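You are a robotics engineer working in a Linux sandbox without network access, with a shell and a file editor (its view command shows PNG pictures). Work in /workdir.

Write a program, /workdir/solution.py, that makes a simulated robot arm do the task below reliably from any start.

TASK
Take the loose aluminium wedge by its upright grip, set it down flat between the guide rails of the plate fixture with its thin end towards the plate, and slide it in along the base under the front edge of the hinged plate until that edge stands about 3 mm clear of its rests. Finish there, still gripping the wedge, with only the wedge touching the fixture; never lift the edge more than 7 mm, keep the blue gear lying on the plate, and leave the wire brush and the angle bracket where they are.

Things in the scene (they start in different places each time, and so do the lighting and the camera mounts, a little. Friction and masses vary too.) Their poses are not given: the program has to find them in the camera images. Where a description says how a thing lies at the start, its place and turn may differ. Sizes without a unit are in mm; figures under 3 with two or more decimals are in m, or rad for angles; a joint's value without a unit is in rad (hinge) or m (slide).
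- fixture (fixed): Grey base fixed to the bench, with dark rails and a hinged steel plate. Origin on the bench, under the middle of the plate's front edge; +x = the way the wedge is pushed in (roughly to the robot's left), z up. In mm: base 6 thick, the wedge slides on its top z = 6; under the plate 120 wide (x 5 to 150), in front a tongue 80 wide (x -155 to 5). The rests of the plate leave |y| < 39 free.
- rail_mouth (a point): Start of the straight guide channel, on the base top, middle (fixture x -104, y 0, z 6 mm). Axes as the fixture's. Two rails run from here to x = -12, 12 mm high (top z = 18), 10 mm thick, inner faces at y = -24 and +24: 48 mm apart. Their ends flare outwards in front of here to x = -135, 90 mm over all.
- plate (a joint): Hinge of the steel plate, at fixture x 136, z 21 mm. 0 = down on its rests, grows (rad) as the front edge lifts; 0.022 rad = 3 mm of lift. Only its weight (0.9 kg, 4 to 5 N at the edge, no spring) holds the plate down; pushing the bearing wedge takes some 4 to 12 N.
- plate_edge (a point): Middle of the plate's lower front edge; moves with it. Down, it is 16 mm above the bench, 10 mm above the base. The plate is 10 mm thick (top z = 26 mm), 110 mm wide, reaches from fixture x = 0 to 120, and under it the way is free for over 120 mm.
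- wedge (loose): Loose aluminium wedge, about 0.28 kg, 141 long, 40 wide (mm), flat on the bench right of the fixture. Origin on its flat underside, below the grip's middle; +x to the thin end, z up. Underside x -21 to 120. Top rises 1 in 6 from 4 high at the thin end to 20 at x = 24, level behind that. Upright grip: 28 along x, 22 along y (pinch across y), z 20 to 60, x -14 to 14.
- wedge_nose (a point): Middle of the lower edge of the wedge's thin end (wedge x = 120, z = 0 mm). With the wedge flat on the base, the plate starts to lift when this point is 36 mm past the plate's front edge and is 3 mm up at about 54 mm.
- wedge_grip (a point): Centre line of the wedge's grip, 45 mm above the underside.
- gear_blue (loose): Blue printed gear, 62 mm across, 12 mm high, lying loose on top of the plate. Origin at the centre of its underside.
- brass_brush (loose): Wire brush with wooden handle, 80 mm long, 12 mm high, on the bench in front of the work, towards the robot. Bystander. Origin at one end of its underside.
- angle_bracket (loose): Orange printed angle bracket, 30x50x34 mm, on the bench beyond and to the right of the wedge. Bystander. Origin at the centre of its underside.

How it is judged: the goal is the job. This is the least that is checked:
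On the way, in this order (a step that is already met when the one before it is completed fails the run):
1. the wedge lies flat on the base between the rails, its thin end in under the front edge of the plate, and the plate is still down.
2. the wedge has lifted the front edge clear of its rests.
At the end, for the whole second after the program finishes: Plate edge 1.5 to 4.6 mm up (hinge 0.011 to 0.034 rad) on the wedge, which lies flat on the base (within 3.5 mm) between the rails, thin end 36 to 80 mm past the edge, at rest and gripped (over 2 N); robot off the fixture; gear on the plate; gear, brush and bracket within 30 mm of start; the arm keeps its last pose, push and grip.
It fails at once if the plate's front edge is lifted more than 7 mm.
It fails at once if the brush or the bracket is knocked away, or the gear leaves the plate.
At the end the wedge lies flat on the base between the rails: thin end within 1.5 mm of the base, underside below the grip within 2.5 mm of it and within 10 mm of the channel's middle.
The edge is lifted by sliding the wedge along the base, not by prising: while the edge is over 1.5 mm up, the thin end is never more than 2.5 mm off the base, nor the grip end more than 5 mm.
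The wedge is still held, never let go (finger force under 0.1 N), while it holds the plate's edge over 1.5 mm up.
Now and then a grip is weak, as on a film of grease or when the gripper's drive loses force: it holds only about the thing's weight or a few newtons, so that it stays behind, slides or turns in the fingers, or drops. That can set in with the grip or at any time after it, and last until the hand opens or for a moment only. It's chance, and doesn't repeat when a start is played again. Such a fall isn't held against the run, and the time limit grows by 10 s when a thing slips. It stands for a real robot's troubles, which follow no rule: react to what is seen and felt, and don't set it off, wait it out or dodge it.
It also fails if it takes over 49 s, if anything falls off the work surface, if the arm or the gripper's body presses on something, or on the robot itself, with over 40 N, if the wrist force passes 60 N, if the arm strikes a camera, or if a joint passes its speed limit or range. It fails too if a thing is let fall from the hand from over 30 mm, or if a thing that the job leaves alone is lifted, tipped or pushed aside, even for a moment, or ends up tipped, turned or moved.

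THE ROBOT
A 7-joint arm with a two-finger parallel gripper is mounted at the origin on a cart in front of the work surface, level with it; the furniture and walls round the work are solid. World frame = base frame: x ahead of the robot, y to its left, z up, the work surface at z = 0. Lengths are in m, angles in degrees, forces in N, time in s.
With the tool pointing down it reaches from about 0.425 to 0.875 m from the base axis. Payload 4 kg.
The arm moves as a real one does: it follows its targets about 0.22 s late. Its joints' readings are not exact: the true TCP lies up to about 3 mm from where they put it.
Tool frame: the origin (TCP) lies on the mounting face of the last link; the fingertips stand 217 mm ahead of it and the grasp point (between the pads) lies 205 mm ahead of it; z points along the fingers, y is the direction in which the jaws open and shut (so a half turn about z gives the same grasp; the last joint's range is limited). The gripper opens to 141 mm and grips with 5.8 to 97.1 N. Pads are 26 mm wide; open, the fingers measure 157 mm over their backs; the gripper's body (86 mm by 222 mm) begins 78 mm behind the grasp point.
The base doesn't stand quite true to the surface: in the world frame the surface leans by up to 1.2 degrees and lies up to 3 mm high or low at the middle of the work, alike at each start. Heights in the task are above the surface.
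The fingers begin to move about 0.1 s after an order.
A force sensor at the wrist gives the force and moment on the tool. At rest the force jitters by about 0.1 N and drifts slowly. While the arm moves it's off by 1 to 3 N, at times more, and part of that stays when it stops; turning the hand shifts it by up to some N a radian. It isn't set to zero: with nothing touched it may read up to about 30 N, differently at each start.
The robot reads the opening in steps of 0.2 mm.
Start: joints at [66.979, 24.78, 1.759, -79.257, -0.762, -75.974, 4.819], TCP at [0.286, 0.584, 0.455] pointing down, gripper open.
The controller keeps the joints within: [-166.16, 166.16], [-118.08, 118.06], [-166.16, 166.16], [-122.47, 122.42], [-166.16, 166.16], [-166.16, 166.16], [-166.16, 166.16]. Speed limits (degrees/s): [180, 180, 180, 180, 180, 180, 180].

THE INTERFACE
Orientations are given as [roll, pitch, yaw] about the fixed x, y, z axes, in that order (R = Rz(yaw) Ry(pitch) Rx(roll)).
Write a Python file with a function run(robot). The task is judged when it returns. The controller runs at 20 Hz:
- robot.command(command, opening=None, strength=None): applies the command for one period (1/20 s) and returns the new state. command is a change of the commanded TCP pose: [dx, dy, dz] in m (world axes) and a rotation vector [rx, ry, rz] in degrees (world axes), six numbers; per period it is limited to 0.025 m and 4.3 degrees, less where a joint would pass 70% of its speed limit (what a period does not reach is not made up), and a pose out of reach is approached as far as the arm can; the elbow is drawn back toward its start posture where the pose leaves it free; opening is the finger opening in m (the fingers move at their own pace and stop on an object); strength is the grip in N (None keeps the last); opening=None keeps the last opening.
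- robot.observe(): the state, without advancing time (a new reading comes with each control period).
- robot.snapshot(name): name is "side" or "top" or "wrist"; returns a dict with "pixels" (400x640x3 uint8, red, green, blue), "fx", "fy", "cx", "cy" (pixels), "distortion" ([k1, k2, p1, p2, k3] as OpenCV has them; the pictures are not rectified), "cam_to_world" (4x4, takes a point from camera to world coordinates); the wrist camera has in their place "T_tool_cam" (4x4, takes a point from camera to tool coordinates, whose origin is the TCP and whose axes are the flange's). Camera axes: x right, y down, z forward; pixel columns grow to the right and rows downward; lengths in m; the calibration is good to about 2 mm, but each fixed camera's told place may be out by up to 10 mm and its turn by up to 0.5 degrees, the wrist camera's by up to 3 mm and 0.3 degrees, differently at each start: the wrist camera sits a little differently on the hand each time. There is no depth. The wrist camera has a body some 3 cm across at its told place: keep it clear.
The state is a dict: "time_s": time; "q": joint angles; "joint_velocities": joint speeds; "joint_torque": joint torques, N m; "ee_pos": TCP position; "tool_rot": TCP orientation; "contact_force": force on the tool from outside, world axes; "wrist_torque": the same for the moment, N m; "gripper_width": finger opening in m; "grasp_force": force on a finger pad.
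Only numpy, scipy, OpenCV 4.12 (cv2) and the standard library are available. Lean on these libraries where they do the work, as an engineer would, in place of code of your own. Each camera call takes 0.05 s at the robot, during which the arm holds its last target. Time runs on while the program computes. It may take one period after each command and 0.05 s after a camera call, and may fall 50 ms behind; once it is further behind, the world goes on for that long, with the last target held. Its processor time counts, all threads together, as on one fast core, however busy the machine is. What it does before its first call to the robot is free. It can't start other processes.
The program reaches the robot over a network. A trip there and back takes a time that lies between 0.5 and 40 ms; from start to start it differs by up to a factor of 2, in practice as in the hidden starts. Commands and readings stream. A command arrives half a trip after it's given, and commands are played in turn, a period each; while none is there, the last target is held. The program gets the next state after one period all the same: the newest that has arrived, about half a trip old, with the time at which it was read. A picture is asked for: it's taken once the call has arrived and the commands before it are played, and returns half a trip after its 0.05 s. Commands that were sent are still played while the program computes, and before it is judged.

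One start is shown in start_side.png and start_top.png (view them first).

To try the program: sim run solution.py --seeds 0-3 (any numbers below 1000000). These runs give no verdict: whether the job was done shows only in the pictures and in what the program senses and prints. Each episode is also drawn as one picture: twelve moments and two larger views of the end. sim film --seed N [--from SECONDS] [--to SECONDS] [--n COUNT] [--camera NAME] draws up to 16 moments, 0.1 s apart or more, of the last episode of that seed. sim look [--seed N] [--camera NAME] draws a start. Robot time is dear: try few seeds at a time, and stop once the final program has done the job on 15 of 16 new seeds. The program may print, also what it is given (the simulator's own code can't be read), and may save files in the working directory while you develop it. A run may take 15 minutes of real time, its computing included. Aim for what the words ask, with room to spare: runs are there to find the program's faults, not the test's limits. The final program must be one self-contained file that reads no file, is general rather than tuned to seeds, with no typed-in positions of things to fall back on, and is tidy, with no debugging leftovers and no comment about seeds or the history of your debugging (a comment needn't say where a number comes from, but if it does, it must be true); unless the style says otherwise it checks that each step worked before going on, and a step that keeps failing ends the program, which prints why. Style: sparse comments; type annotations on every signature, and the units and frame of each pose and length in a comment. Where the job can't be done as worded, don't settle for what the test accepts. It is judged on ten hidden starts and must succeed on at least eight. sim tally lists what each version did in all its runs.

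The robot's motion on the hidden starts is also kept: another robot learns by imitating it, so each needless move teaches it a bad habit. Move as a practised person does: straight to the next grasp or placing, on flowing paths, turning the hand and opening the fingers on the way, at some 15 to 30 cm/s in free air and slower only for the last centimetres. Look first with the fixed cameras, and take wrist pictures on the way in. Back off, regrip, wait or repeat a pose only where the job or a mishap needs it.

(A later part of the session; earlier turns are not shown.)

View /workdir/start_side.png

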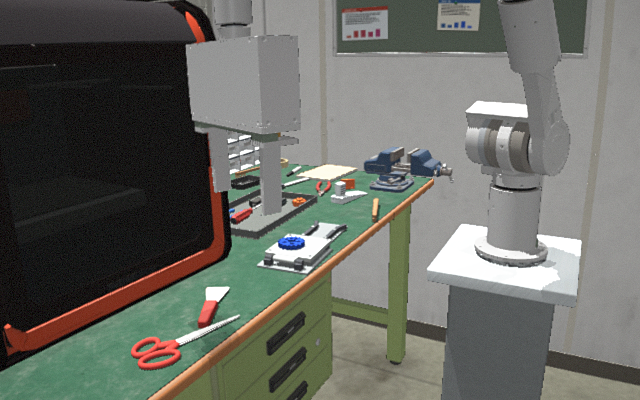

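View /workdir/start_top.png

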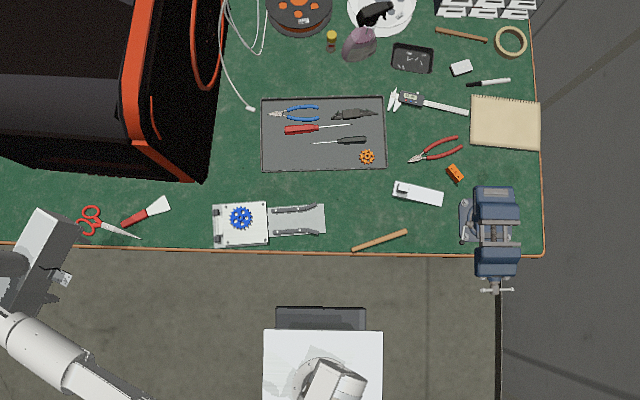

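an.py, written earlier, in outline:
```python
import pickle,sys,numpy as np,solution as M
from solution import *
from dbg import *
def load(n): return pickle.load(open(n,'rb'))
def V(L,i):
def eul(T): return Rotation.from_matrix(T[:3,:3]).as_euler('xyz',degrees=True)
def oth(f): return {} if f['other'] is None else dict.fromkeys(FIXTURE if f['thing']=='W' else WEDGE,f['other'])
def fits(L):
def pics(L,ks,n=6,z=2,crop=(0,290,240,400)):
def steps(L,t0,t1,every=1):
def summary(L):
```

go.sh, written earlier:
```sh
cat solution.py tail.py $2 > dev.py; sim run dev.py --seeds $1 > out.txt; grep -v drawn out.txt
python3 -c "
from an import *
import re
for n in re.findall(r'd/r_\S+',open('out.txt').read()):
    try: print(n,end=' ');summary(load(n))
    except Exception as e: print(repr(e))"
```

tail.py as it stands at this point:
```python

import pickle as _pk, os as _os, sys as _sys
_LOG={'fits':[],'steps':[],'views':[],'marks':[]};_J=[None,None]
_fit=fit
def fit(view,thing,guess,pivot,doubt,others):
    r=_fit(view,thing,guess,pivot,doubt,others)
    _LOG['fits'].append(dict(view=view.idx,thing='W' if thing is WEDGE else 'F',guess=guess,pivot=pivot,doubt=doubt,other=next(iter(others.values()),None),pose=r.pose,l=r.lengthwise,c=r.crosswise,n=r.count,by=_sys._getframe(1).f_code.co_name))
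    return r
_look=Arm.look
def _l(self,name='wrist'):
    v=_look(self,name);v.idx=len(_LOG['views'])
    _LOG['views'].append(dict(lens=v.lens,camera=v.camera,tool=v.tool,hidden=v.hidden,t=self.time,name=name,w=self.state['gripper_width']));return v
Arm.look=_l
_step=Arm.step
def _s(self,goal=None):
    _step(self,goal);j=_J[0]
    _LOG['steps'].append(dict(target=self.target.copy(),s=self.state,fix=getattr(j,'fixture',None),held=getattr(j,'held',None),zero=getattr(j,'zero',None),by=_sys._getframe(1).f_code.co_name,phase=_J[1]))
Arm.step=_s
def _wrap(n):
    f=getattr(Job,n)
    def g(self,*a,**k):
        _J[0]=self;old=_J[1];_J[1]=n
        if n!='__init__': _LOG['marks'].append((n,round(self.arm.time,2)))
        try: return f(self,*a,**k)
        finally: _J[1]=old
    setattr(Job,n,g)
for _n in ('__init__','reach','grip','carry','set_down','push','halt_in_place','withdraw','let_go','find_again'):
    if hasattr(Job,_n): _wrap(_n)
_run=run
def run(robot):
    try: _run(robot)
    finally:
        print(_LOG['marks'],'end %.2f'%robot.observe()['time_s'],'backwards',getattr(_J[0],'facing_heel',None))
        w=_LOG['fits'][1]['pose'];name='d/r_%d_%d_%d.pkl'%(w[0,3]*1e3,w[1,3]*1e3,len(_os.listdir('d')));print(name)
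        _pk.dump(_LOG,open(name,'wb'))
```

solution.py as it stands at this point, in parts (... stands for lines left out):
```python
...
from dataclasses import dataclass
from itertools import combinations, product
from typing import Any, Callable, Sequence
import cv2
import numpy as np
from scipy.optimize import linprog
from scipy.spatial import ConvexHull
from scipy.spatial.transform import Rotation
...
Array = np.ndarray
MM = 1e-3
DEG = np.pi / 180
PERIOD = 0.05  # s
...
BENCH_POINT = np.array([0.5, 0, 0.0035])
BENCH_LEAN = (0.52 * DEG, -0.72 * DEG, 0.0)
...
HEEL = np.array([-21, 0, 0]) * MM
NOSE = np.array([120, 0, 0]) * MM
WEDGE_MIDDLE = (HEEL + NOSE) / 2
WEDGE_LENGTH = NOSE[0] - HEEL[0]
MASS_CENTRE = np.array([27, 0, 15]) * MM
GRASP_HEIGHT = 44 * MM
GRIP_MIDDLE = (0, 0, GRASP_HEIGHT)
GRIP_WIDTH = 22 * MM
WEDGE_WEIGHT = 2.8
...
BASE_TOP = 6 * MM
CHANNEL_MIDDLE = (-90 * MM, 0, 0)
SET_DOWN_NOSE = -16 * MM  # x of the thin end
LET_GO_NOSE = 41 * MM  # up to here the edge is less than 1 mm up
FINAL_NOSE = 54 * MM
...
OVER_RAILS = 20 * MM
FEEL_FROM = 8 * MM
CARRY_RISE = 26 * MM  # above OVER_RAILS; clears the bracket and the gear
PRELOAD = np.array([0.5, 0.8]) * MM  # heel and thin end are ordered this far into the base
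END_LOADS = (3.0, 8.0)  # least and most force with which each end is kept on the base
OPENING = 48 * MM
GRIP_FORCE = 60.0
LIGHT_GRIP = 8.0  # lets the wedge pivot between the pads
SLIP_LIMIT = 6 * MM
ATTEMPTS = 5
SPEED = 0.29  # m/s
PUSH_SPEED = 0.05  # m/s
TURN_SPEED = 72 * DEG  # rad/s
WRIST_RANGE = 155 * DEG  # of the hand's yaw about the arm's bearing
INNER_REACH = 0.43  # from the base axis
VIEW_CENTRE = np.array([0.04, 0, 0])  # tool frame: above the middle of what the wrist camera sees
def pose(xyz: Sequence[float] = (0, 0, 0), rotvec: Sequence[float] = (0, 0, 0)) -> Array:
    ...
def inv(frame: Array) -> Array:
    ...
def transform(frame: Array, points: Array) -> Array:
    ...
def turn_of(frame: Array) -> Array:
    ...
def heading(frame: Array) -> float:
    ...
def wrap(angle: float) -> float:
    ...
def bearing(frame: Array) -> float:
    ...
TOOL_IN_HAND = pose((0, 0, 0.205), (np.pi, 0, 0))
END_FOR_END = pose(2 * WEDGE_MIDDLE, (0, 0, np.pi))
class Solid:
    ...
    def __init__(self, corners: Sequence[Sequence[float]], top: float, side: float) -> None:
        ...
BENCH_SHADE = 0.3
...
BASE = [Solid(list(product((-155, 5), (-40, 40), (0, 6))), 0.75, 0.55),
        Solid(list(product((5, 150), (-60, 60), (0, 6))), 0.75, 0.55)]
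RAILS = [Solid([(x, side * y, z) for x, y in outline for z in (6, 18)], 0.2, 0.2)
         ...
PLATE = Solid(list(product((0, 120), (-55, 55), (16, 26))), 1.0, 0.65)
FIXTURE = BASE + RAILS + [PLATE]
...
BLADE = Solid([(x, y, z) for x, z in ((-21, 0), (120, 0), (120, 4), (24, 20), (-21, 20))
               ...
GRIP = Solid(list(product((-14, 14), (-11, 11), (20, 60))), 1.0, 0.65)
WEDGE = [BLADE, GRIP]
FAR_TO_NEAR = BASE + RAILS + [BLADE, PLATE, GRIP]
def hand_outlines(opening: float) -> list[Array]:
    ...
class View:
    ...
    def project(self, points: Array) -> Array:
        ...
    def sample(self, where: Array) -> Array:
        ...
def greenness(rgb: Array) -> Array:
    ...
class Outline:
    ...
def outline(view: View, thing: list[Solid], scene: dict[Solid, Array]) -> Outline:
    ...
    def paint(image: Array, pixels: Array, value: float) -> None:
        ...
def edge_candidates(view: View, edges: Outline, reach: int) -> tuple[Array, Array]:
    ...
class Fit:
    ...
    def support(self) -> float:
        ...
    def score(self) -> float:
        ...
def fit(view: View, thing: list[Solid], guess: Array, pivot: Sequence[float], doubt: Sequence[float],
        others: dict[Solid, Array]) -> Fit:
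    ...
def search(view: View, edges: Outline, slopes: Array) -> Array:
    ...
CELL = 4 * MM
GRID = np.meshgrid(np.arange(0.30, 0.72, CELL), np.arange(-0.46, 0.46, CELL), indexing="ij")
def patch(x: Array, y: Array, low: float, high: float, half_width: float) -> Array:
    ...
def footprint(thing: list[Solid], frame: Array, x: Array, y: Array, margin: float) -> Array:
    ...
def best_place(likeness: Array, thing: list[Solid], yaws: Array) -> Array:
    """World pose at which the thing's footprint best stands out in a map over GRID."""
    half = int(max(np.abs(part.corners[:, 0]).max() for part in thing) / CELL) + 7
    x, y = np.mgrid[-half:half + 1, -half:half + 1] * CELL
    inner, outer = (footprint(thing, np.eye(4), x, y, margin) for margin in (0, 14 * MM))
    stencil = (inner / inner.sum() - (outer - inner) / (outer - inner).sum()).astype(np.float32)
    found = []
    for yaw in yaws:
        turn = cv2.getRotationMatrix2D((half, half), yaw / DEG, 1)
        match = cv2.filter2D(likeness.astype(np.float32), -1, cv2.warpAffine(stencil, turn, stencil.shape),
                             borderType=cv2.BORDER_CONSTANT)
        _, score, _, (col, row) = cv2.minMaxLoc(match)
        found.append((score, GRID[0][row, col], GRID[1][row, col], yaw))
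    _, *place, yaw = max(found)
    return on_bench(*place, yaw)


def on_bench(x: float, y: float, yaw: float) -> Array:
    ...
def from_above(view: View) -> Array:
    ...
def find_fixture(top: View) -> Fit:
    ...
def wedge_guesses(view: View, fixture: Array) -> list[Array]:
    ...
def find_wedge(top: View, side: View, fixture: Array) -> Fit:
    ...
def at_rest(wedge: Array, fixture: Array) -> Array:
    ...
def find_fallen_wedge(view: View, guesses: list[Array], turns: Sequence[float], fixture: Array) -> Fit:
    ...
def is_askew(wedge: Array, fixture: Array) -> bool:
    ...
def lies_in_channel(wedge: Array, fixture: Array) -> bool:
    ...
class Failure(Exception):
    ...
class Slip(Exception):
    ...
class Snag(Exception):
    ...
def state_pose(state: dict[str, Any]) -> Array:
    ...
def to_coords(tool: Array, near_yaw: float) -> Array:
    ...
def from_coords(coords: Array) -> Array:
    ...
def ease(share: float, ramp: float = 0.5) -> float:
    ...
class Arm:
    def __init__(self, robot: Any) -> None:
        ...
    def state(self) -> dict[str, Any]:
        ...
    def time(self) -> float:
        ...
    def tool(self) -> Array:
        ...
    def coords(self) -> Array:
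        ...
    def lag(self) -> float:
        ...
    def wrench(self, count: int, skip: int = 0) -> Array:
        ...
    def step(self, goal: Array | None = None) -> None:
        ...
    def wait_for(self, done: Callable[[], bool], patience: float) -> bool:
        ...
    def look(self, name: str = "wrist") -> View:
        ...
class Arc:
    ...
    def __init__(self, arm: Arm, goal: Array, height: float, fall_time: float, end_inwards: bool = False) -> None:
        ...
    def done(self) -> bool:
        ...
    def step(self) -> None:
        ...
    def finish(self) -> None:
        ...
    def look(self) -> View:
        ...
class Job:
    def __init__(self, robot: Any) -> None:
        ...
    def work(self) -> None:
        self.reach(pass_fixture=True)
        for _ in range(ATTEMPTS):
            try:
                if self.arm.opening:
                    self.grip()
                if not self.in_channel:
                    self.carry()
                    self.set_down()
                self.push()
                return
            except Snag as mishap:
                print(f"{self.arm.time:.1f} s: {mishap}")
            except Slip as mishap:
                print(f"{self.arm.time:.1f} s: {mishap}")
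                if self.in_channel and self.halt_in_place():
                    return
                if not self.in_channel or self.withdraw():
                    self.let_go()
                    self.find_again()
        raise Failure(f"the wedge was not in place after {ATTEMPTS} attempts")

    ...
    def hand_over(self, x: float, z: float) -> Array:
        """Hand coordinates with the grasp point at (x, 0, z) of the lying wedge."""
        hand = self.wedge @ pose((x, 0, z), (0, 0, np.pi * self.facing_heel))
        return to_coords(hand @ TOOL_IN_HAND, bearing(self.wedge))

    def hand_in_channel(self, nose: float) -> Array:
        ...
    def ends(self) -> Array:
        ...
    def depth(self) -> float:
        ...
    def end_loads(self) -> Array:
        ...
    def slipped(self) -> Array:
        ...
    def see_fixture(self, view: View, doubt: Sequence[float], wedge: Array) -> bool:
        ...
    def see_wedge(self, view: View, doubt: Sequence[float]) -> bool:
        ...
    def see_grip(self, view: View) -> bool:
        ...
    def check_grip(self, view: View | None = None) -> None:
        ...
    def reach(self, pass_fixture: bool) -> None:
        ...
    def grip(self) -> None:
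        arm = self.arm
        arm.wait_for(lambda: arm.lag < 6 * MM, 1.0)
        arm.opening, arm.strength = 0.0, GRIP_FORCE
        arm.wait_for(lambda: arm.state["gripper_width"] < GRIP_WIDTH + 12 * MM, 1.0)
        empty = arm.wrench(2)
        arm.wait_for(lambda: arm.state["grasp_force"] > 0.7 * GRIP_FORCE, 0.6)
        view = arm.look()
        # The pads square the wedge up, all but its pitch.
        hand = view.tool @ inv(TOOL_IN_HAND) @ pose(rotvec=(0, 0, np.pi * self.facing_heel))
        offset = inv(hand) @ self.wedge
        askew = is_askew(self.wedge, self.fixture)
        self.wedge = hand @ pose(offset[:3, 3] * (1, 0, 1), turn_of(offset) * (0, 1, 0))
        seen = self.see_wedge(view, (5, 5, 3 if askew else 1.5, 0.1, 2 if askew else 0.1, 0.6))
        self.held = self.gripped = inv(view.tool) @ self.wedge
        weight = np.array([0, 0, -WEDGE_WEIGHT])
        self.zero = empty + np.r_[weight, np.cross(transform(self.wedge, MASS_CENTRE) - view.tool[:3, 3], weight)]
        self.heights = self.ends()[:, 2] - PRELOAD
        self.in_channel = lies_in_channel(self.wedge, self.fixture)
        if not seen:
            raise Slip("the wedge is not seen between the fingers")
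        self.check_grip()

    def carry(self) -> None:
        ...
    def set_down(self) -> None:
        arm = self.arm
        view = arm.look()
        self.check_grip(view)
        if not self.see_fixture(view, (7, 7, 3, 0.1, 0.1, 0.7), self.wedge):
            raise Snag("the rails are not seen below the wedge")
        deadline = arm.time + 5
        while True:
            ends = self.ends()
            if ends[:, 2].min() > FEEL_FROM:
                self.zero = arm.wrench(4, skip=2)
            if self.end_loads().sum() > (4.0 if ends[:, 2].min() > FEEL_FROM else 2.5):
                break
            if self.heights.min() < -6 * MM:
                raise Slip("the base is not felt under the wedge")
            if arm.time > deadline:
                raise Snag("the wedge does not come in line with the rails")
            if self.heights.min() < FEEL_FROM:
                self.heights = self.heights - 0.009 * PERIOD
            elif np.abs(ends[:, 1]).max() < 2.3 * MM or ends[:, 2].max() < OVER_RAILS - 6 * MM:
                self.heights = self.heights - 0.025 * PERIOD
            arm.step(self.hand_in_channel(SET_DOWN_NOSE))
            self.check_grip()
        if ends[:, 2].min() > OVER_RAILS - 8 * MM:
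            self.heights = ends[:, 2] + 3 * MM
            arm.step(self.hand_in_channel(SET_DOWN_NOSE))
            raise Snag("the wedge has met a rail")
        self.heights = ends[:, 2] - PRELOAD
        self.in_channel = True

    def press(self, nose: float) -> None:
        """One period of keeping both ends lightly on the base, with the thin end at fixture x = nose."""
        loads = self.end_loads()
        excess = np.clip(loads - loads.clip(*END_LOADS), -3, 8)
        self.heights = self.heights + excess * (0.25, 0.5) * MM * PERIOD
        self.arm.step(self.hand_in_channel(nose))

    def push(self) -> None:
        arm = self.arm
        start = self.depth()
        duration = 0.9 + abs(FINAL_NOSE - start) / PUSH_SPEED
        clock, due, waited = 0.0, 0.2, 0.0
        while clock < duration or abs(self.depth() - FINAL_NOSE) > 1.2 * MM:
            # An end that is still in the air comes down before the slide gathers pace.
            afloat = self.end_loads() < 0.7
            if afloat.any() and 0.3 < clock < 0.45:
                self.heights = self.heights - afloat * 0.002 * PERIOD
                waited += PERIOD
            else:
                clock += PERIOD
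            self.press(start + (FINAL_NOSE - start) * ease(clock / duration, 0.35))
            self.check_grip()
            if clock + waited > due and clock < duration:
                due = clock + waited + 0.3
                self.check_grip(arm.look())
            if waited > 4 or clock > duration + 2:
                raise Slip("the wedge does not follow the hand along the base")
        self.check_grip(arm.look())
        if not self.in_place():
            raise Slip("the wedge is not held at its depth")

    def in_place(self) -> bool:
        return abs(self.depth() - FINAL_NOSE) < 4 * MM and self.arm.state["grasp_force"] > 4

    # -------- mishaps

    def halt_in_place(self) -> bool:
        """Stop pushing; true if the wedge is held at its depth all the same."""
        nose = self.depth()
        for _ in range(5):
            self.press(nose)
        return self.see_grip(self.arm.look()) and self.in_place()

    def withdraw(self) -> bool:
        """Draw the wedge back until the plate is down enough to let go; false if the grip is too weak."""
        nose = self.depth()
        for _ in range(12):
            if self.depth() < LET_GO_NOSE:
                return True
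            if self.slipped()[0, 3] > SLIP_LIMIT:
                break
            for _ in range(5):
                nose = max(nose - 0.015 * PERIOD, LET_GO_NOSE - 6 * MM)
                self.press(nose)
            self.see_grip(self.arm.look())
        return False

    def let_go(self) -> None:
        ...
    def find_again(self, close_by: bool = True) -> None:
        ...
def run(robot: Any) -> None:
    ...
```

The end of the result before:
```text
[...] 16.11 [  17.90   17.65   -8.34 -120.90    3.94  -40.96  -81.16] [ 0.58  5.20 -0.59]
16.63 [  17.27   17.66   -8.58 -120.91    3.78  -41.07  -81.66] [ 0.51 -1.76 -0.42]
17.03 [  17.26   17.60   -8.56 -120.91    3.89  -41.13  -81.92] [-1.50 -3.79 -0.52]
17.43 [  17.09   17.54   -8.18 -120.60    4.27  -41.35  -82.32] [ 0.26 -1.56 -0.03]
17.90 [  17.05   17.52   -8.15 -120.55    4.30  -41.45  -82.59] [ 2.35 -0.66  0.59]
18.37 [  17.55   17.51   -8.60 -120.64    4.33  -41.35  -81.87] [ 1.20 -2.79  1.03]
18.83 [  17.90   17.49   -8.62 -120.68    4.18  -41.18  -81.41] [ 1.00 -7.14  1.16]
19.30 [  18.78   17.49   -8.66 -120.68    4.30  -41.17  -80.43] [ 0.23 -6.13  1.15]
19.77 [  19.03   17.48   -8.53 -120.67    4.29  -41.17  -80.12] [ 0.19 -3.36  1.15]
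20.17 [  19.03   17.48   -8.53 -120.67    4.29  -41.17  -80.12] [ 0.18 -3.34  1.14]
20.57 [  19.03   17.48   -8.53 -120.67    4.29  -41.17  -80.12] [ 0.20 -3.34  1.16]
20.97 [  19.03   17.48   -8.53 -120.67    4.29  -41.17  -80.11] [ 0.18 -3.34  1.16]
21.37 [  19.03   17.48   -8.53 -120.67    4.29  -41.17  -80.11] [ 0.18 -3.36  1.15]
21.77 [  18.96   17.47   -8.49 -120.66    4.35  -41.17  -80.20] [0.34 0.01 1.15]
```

```bash
cd /workdir; python3 -c "
from an import *
import glob
L=load('d/r_492_-297_9.pkl');steps(L,15.2,19,4)
for f in L['fits']:
  if L['views'][f['view']]['t']>15 or f['by']=='see_wedge': print(f['by'],'%.2f'%L['views'][f['view']]['t'],(inv(L['steps'][-1]['fix'])@f['pose'])[:3,3]*1e3,(inv(L['views'][f['view']]['tool'])@f['pose'])[:3,3]*1e3,'%.2f %.2f'%(f['l'],f['c']))
A=np.array([[np.hypot(*s['s']['ee_pos'][:2]),s['s']['ee_pos'][2],s['s']['q'][3]] for n in glob.glob('d/r_*') for s in load(n)['steps']])
X=lambda r,z:np.c_[r*r+z*z,z,np.ones_like(r)];c=np.linalg.lstsq(X(A[:,0],A[:,1]),np.cos(np.radians(A[:,2])),rcond=None)[0]
r=np.array([.41,.42,.425,.43,.44]);print(np.degrees(np.arccos(X(r,r*0+.258)@c)))
K=pickle.load(open('d/looks.pkl','rb'));o=[]
for s in range(1,42):
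  v=[View(K[s,n]['pixels'].astype('f4'),K[s,n],K[s,n]['cam_to_world'],None,[]) for n in('top','side')];f=find_fixture(v[0]);w=find_wedge(*v,f.pose)
  o.append((s,np.hypot(*transform(f.pose,np.array([-.136,0,0]))[:2])*1e3,np.hypot(*w.pose[:2,3])*1e3,np.degrees(heading(w.pose)),f.lengthwise,w.lengthwise,w.pose[1,3]*1e3))
print(np.array(o))
"
```

```text
15.29 let_g nose [40.20 -2.34  8.71] heel [-3.02  9.45] cmd [35.47  8.29] 9.51 F [ 3.37  0.83 15.42] M [ 0.28 -0.24 -0.04] 59.7 21.7
15.49 let_g nose [35.12  0.68  6.65] heel [-0.12  7.96] cmd [35.47  8.29] 9.51 F [-0.17  0.83  1.46] M [-0.20 -0.13  0.00] 0.0 36.1
15.82 find_ nose [33.15 -0.94  7.98] heel [-1.01  9.23] cmd [35.76  8.33] 9.50 F [-0.07  0.20  2.61] M [-0.06 -0.11 -0.01] 0.0 48.0
16.02 find_ nose [33.26 -1.05  8.34] heel [-1.11  9.56] cmd [38.02  8.68] 9.40 F [0.00 0.38 2.57] M [-0.08 -0.09 -0.01] 0.0 48.0
16.22 find_ nose [34.06 -0.85  8.98] heel [-1.73 10.07] cmd [40.49  9.38] 9.61 F [-0.35  0.26  2.45] M [-0.08 -0.17 -0.00] 0.0 48.0
16.42 find_ nose [38.88 -3.24 11.21] heel [-5.15 11.49] cmd [40.94  9.87] 10.01 F [-0.36  0.07  2.78] M [-0.03 -0.17  0.00] 0.0 48.0
16.62 grip nose [41.14 -2.84 10.83] heel [-5.35 10.96] cmd [40.94  9.91] 10.05 F [-0.01  0.18  2.58] M [-0.06 -0.09  0.00] 0.0 48.0
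16.82 grip nose [40.52 -3.27 10.42] heel [-5.59 10.56] cmd [40.94  9.91] 10.05 F [-0.30  0.61  2.99] M [-0.12 -0.12 -0.01] 0.0 33.7
17.08 push nose [39.85 -2.63  9.58] heel [-4.29  9.62] cmd [39.91  8.66] 9.10 F [0.76 3.07 6.32] M [ 0.06 -0.02  0.11] 60.0 21.7
17.35 push nose [39.77 -3.60  9.27] heel [-4.07  9.60] cmd [41.67  8.56] 9.15 F [-0.77  0.97 14.13] M [ 0.42 -0.23  0.20] 60.0 21.7
17.55 push nose [39.72 -3.98  9.22] heel [-3.91  9.65] cmd [45.22  8.56] 9.26 F [-1.04  1.59 14.16] M [ 0.41 -0.31  0.23] 60.0 21.7
17.81 push nose [39.78 -4.40  8.86] heel [-3.75  9.77] cmd [48.91  8.56] 9.31 F [-3.93  1.01  9.02] M [ 0.32 -0.64  0.13] 60.0 21.7
18.01 push nose [40.58 -4.73  8.92] heel [-3.12  9.85] cmd [52.41  8.56] 9.24 F [-3.70 -0.87  5.26] M [ 0.29 -0.65  0.00] 59.9 21.7
18.27 push nose [49.20 -2.33  9.17] heel [-1.55  9.78] cmd [53.95  8.56] 9.09 F [-3.05 -0.90  3.69] M [ 0.18 -0.42 -0.03] 59.9 21.7
see_wedge 3.81 [-496.70  -35.71    4.62] [-42.67  25.74 363.63] 0.89 0.86
see_wedge 4.17 [-495.34  -35.55    3.71] [  1.45   4.26 353.82] 0.93 0.86
see_wedge 4.53 [-495.67  -35.38    3.48] [ -1.86  -3.43 310.86] 0.91 0.88
see_wedge 5.39 [-496.30  -37.53    3.36] [  0.97   1.96 248.73] 0.93 0.93
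see_grip 15.24 [-78.56  -2.89   9.34] [  1.01   2.00 248.73] 0.93 0.98
find_fallen_wedge 15.61 [-80.08  -2.91   9.50] [  6.83   4.68 247.04] 0.84 0.84
find_fallen_wedge 15.61 [-80.04  -2.86   9.75] [  6.87   4.63 246.79] 0.83 0.84
find_fallen_wedge 15.61 [-80.03  -2.86   9.77] [  6.87   4.63 246.77] 0.84 0.84
see_wedge 16.98 [-80.16  -3.98   9.63] [  0.69   1.92 249.54] 0.93 0.99
see_grip 17.30 [-80.21  -4.05   9.55] [  0.68   1.90 249.53] 0.94 0.99
see_grip 17.71 [-80.31  -3.82   9.57] [  0.69   1.88 249.54] 0.94 1.00
see_grip 18.07 [-79.33  -3.34   9.72] [  0.69   1.93 249.54] 0.95 0.99
see_grip 18.43 [-66.81  -1.14   9.67] [  0.69   2.02 249.52] 0.77 0.99
[122.07 120.91 120.33 119.74 118.56]
[[   1.00  501.63  588.02 -139.20    0.85    0.85 -231.99]
 [   2.00  508.47  448.39 -106.02    0.84    0.94   -0.58]
 [   3.00  480.11  456.27   -4.71    0.89    0.92 -172.91]
 [   4.00  456.91  456.99  -94.42    0.87    0.95  -16.72]
 [   5.00  492.01  583.70   77.08    0.88    0.92 -300.31]
 [   6.00  452.61  663.51   95.97    0.85    0.94 -339.16]
 [   7.00  472.45  529.61   41.68    0.89    0.90 -288.02]
 [   8.00  493.96  466.71   72.40    0.86    0.94 -194.70]
 [   9.00  493.23  467.13  -62.39    0.80    0.93  -22.72]
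 [  10.00  457.10  474.92    9.04    0.89    0.91 -184.05]
 [  11.00  455.95  539.66 -127.61    0.75    0.92 -229.39]
 [  12.00  461.54  437.56   74.65    0.89    0.96 -165.92]
 [  13.00  498.91  480.53  -57.05    0.79    0.97  -40.57]
 [  14.00  471.98  567.97  -58.84    0.86    0.99 -239.14]
 [  15.00  481.34  483.78  -52.95    0.76    0.90 -140.00]
 [  16.00  449.14  536.45  -82.28    0.87    0.95 -186.60]
 [  17.00  455.34  610.73  149.25    0.88    0.95 -291.38]
 [  18.00  462.00  528.34 -110.64    0.90    0.92 -186.67]
 [  19.00  466.12  559.16   90.87    0.83    0.92 -298.47]
 [  20.00  436.44  491.57  -17.13    0.72    0.89 -269.73]
 [  21.00  482.09  480.56  -15.52    0.89    0.87 -219.43]
 [  22.00  461.63  496.82   95.97    0.86    0.93 -132.46]
 [  23.00  476.06  527.24   80.88    0.80    0.93 -306.45]
 [  24.00  434.38  451.18  -53.86    0.86    0.99 -143.01]
 [  25.00  497.62  470.76  -41.51    0.85    0.97 -216.44]
 [  26.00  488.97  496.99  -68.92    0.87    0.92 -172.98]
 [  27.00  436.63  522.49 -138.84    0.90    0.93 -138.87]
 [  28.00  485.67  592.28 -163.07    0.84    0.89 -245.54]
 [  29.00  448.85  545.69  128.21    0.87    0.99 -113.64]
 [  30.00  451.46  444.74   34.87    0.91    0.87 -199.73]
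 [  31.00  492.91  597.56   87.00    0.85    0.97 -308.29]
 [  32.00  441.06  549.66  131.88    0.87    0.98 -245.15]
 [  33.00  472.15  552.12  173.89    0.78    0.93 -125.57]
 [  34.00  473.58  504.59   67.16    0.89    0.94 -231.30]
 [  35.00  492.27  580.56  133.18    0.86    0.98 -266.69]
 [  36.00  382.54  537.30   54.35    0.34    0.87 -284.74]
 [  37.00  506.84  567.13  129.98    0.89    0.98 -245.93]
 [  38.00  493.65  577.50  151.43    0.74    0.82 -275.15]
 [  39.00  442.84  557.46   60.03    0.69    0.92 -272.53]
 [  40.00  483.71  558.06  114.00    0.77    0.98 -249.68]
 [  41.00  525.99  552.54 -164.99    0.85    0.83 -200.83]]
```

```bash
cd /workdir; python3 -c "
from an import *
K=pickle.load(open('d/looks.pkl','rb'));ims=[]
for s in (36,39,20,24):
  v=View(K[s,'top']['pixels'].astype('f4'),K[s,'top'],K[s,'top']['cam_to_world'],None,[]);f=find_fixture(v);print(f.pose[:3,3],f.score,v.camera[:3,3])
  g=cv2.resize((greenness(from_above(v))*255).astype('u1')[::-1,::-1],(800,360))
  ims+=[draw(M,v,FIXTURE,f.pose,{},(180,270,190,390),4),cv2.cvtColor(g,cv2.COLOR_GRAY2BGR)]
sheet(ims,2)"
```

View /workdir/v.png

```text
[0.34 0.31 0.00] 0.3559397006071185 [0.45 0.04 1.45]
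[0.46 0.13 0.00] 1.3260863319418301 [0.48 0.03 1.44]
[0.43 0.19 0.00] 1.5524532645168205 [0.33 0.01 1.38]
[0.43 0.20 0.00] 1.607530903543263 [0.32 0.04 1.36]
```

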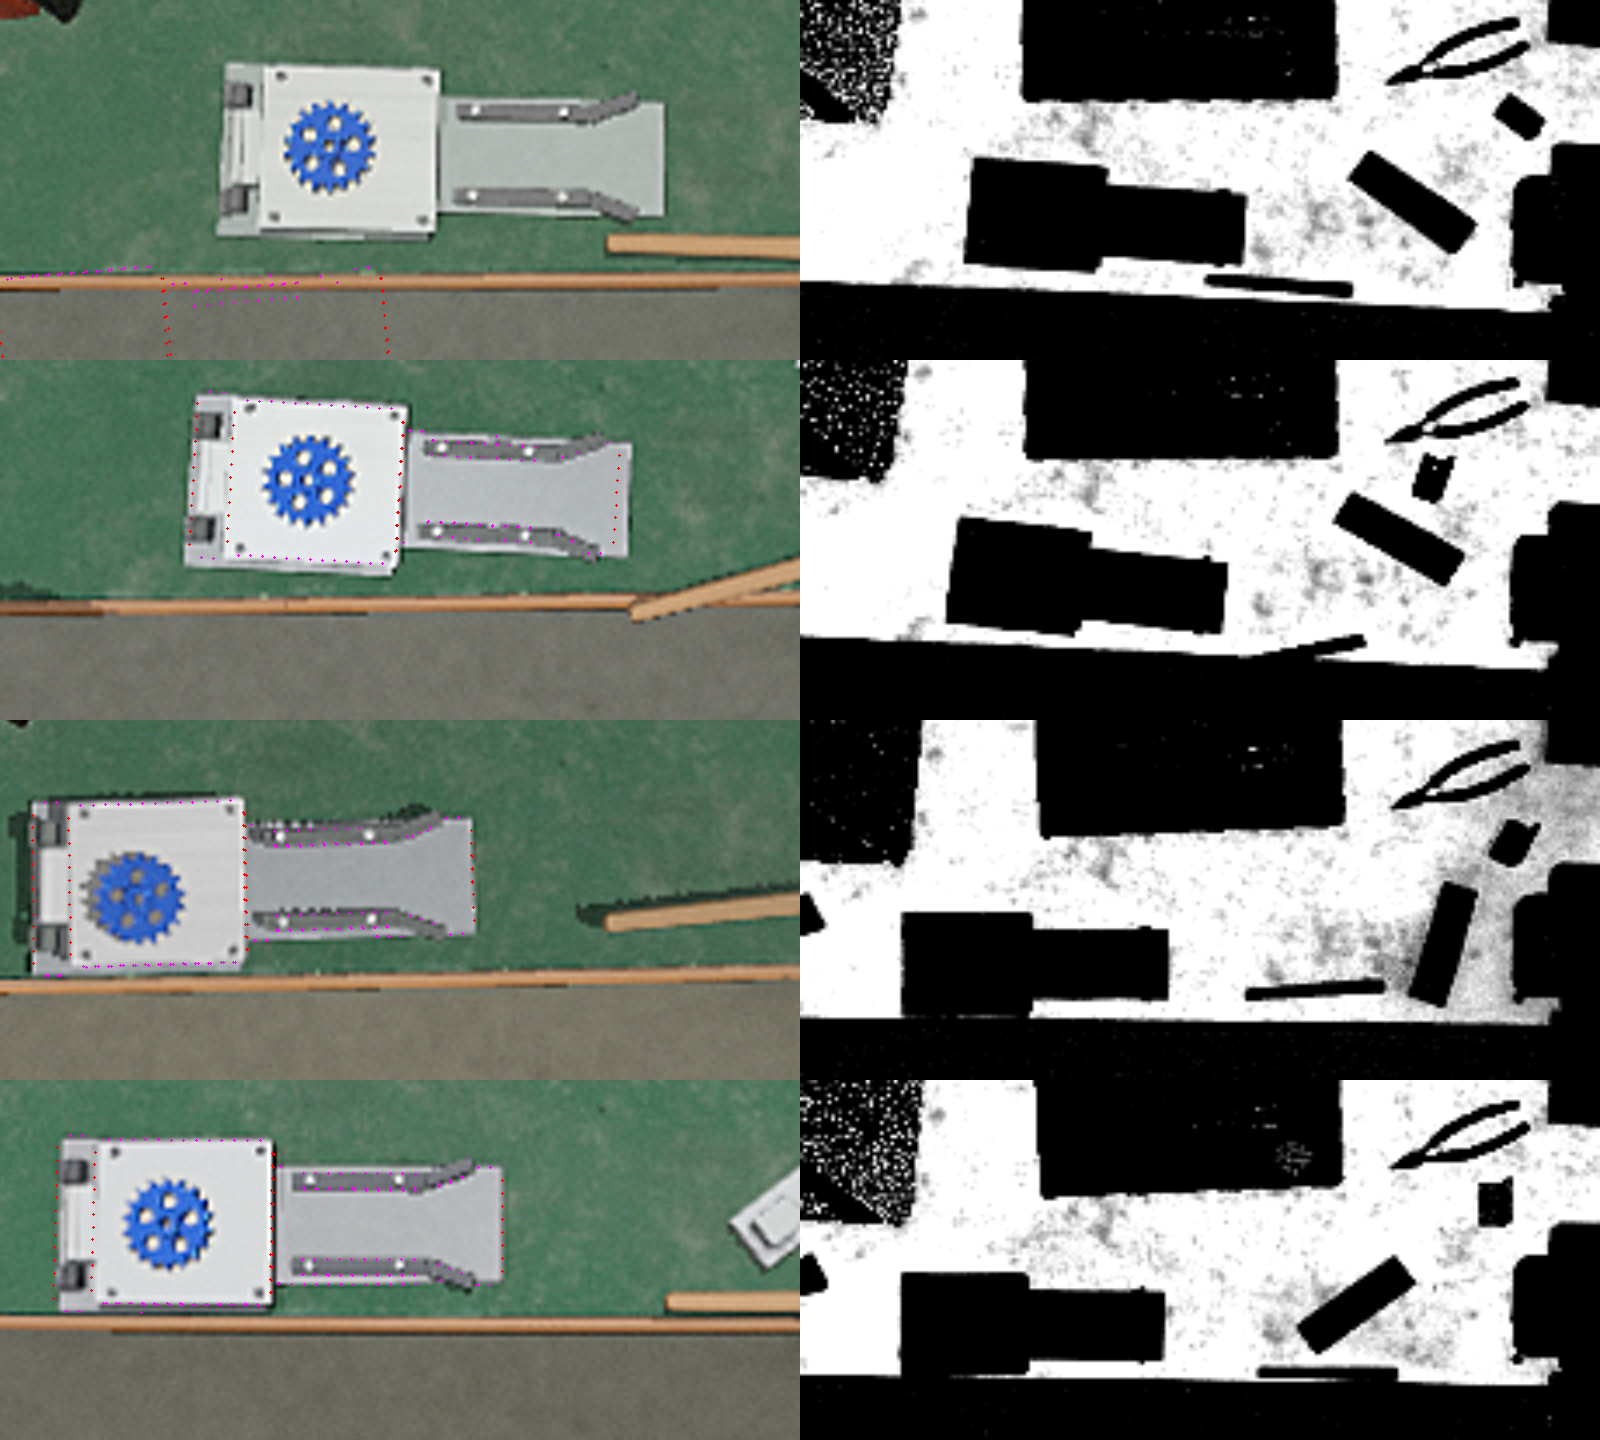

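```bash
cd /workdir; python3 - <<'E'
s=open('solution.py').read()
s=s.replace("borderType=cv2.BORDER_CONSTANT","borderType=cv2.BORDER_REPLICATE")
s=s.replace("""        return to_coords(hand @ TOOL_IN_HAND, bearing(self.wedge))""","""        off_centre = self.gripped[1, 3]  # the camera's sideways error, known after the first grip
        return to_coords(hand @ TOOL_IN_HAND @ pose((0, -off_centre, 0)), bearing(self.wedge))""")
s=s.replace("pose(offset[:3, 3] * (1, 0, 1), turn_of","pose(offset[:3, 3] * (1, 0, 1), turn_of")
a=s.index("    def push(self)");b=s.index("    def in_place(")
s=s[:a]+'''    def push(self) -> None:
        """Slide in until the depth is measured: under load the arm stays well short of its orders."""
        arm = self.arm
        nose, speed = self.depth(), 0.0
        due, deadline = arm.time + 0.2, arm.time + 8
        level_at = nose + 4 * MM
        while self.depth() < FINAL_NOSE - 1.5 * MM:
            afloat = self.end_loads() < 0.7
            if afloat.any() and nose > level_at:
                self.heights = self.heights - afloat * 0.002 * PERIOD
            if not (afloat[1] and level_at < nose and self.depth() < LET_GO_NOSE - 15 * MM and self.nose_high()):
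                pass
            speed = min(speed + 0.12 * PERIOD, np.clip(1.8 * (FINAL_NOSE - self.depth()), 0.012, PUSH_SPEED))
            nose += speed * PERIOD
            self.press(nose)
            self.check_grip()
            if arm.time > due and self.depth() < FINAL_NOSE - 4 * MM:
                due = arm.time + 0.35
                self.check_grip(arm.look())
            if nose - self.depth() > 30 * MM or arm.time > deadline:
                raise Slip("the wedge does not slide in")
        for _ in range(6):
            self.press(FINAL_NOSE)
        self.check_grip(arm.look())
        if not self.in_place():
            raise Slip("the wedge is not held at its depth")

'''.replace('''        level_at = nose + 4 * MM
''','').replace('''            afloat = self.end_loads() < 0.7
            if afloat.any() and nose > level_at:
                self.heights = self.heights - afloat * 0.002 * PERIOD
            if not (afloat[1] and level_at < nose and self.depth() < LET_GO_NOSE - 15 * MM and self.nose_high()):
                pass
''','')+s[b:]
s=s.replace('''        self.in_channel = True

''','''        self.in_channel = True

    def bed_down(self) -> None:
        """Tip the wedge until it bears on the base with both ends."""
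        nose, deadline = self.depth(), self.arm.time + 5
        while (afloat := self.end_loads() < 0.8).any():
            if self.arm.time > deadline or self.heights.min() < -10 * MM:
                raise Slip("the wedge does not come to lie flat")
            self.heights = self.heights - afloat * 0.002 * PERIOD
            self.press(nose)
            self.check_grip()

''').replace('''                self.push()
''','''                self.bed_down()
                self.push()
''')
# ordered depth is kept apart from slips
s=s.replace('''        nose = self.depth()
        for _ in range(12):
            if self.depth() < LET_GO_NOSE:
                return True
            if self.slipped()[0, 3] > SLIP_LIMIT:
                break
            for _ in range(5):
                nose = max(nose - 0.015 * PERIOD, LET_GO_NOSE - 6 * MM)
                self.press(nose)
''','''        nose = self.depth()
        for _ in range(12):
            if self.depth() < LET_GO_NOSE:
                self.press(self.depth())
                return True
            if self.slipped()[0, 3] > SLIP_LIMIT:
                break
            for _ in range(5):
                nose = max(nose - 0.018 * PERIOD, self.depth() - 15 * MM)
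                self.press(nose)
''')
open('solution.py','w').write(s)
E
sed -i "s/'halt_in_place',/'bed_down','halt_in_place',/" tail.py
cat > inject.py <<'E'

import json as _js
_run2=run
class _Faulty:
    def __init__(s,r,f): s.r=r;s.f=f;s.on=None;s.over=False;s.force=60
    def _st(s,st):
        if s.on is not None and not s.over and s.f.get('hide',True) and abs(st['gripper_width']-.022)<.003: st=dict(st,grasp_force=60.)
        return st
    def observe(s): return s._st(s.r.observe())
    def snapshot(s,n): return s.r.snapshot(n)
    def command(s,c,opening=None,strength=None):
        j=_J[0];t=s.r.observe()['time_s']
        if s.on is None and _J[1]==s.f['phase'] and eval(s.f['when'],globals(),dict(j=j,dt=t-_LOG['marks'][-1][1])): s.on=t;print('INJECT',s.f,t)
        if s.on is not None and not s.over:
            if opening or t>s.on+s.f.get('dur',99): s.over=True
            else: opening=s.f.get('opening',opening);strength=s.f.get('strength',strength)
        return s._st(s.r.command(c,opening=opening,strength=strength))
def run(robot):
    q=_js.load(open('inj.json'));f=q.pop(0);_js.dump(q,open('inj.json','w'))
    _run2(_Faulty(robot,f))
E
bash go.sh 3; bash go.sh 6; bash go.sh 36;  bash go.sh 41
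```

```text
seed 3: ran (13.92 s, 0.1 s of it while the program computed)
  peaks (forces smoothed over 0.04 s; joint_speed as a share of its limit): {'wrist_N': 23.18, 'joint_speed': 0.32}
  printed:
    Done: the thin end is 54.2 mm past the plate's edge.
    [('reach', 0.12), ('grip', 4.53), ('carry', 4.94), ('set_down', 7.91), ('bed_down', 9.37), ('push', 9.37)] end 12.62 backwards False
    d/r_516_-187_11.pkl
1 run
d/r_516_-187_11.pkl yaw0 176 entry |y| max [0.62 0.42] pushstart z [1.93 1.92] end z [1.78 1.87] cmd [1.74 1.75] nose [54.20 -2.57] max|y| [1.48 2.61] q4 -117.9 q7 97
seed 6: ran (1.52 s, 0.11 s of it while the program computed)
  peaks (forces smoothed over 0.04 s; joint_speed as a share of its limit): {'wrist_N': 0.29, 'joint_speed': 0.0}
  printed:
    Stopped: the top camera does not show both the fixture and the wedge.
    [] end 0.23 backwards None
    d/r_471_448_12.pkl
1 run
d/r_471_448_12.pkl IndexError('too many indices for array: array is 1-dimensional, but 3 were indexed')
seed 36: ran (13.73 s, 0.1 s of it while the program computed)
  peaks (forces smoothed over 0.04 s; joint_speed as a share of its limit): {'wrist_N': 23.98, 'joint_speed': 0.3}
  printed:
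    Done: the thin end is 53.9 mm past the plate's edge.
    [('reach', 0.12), ('grip', 4.93), ('carry', 5.35), ('set_down', 7.76), ('bed_down', 9.12), ('push', 9.12)] end 12.43 backwards False
    d/r_442_-298_13.pkl
1 run
d/r_442_-298_13.pkl yaw0 55 entry |y| max [0.79 0.52] pushstart z [2.70 2.71] end z [2.72 1.86] cmd [2.74 2.14] nose [53.99 -1.41] max|y| [1.64 1.47] q4 -121.5 q7 94
seed 41: ran (14.3 s, 0.11 s of it while the program computed)
  peaks (forces smoothed over 0.04 s; joint_speed as a share of its limit): {'wrist_N': 19.88, 'joint_speed': 0.53}
  printed:
    Done: the thin end is 54.5 mm past the plate's edge.
    [('reach', 0.12), ('grip', 4.63), ('carry', 5.04), ('set_down', 8.03), ('bed_down', 9.64), ('push', 9.64)] end 13.00 backwards True
    d/r_406_-212_14.pkl
1 run
d/r_406_-212_14.pkl yaw0 14 entry |y| max [1.92 2.05] pushstart z [2.91 2.91] end z [3.02 2.77] cmd [2.96 2.97] nose [54.56 -2.88] max|y| [2.60 3.16] q4 -111.7 q7 96
```

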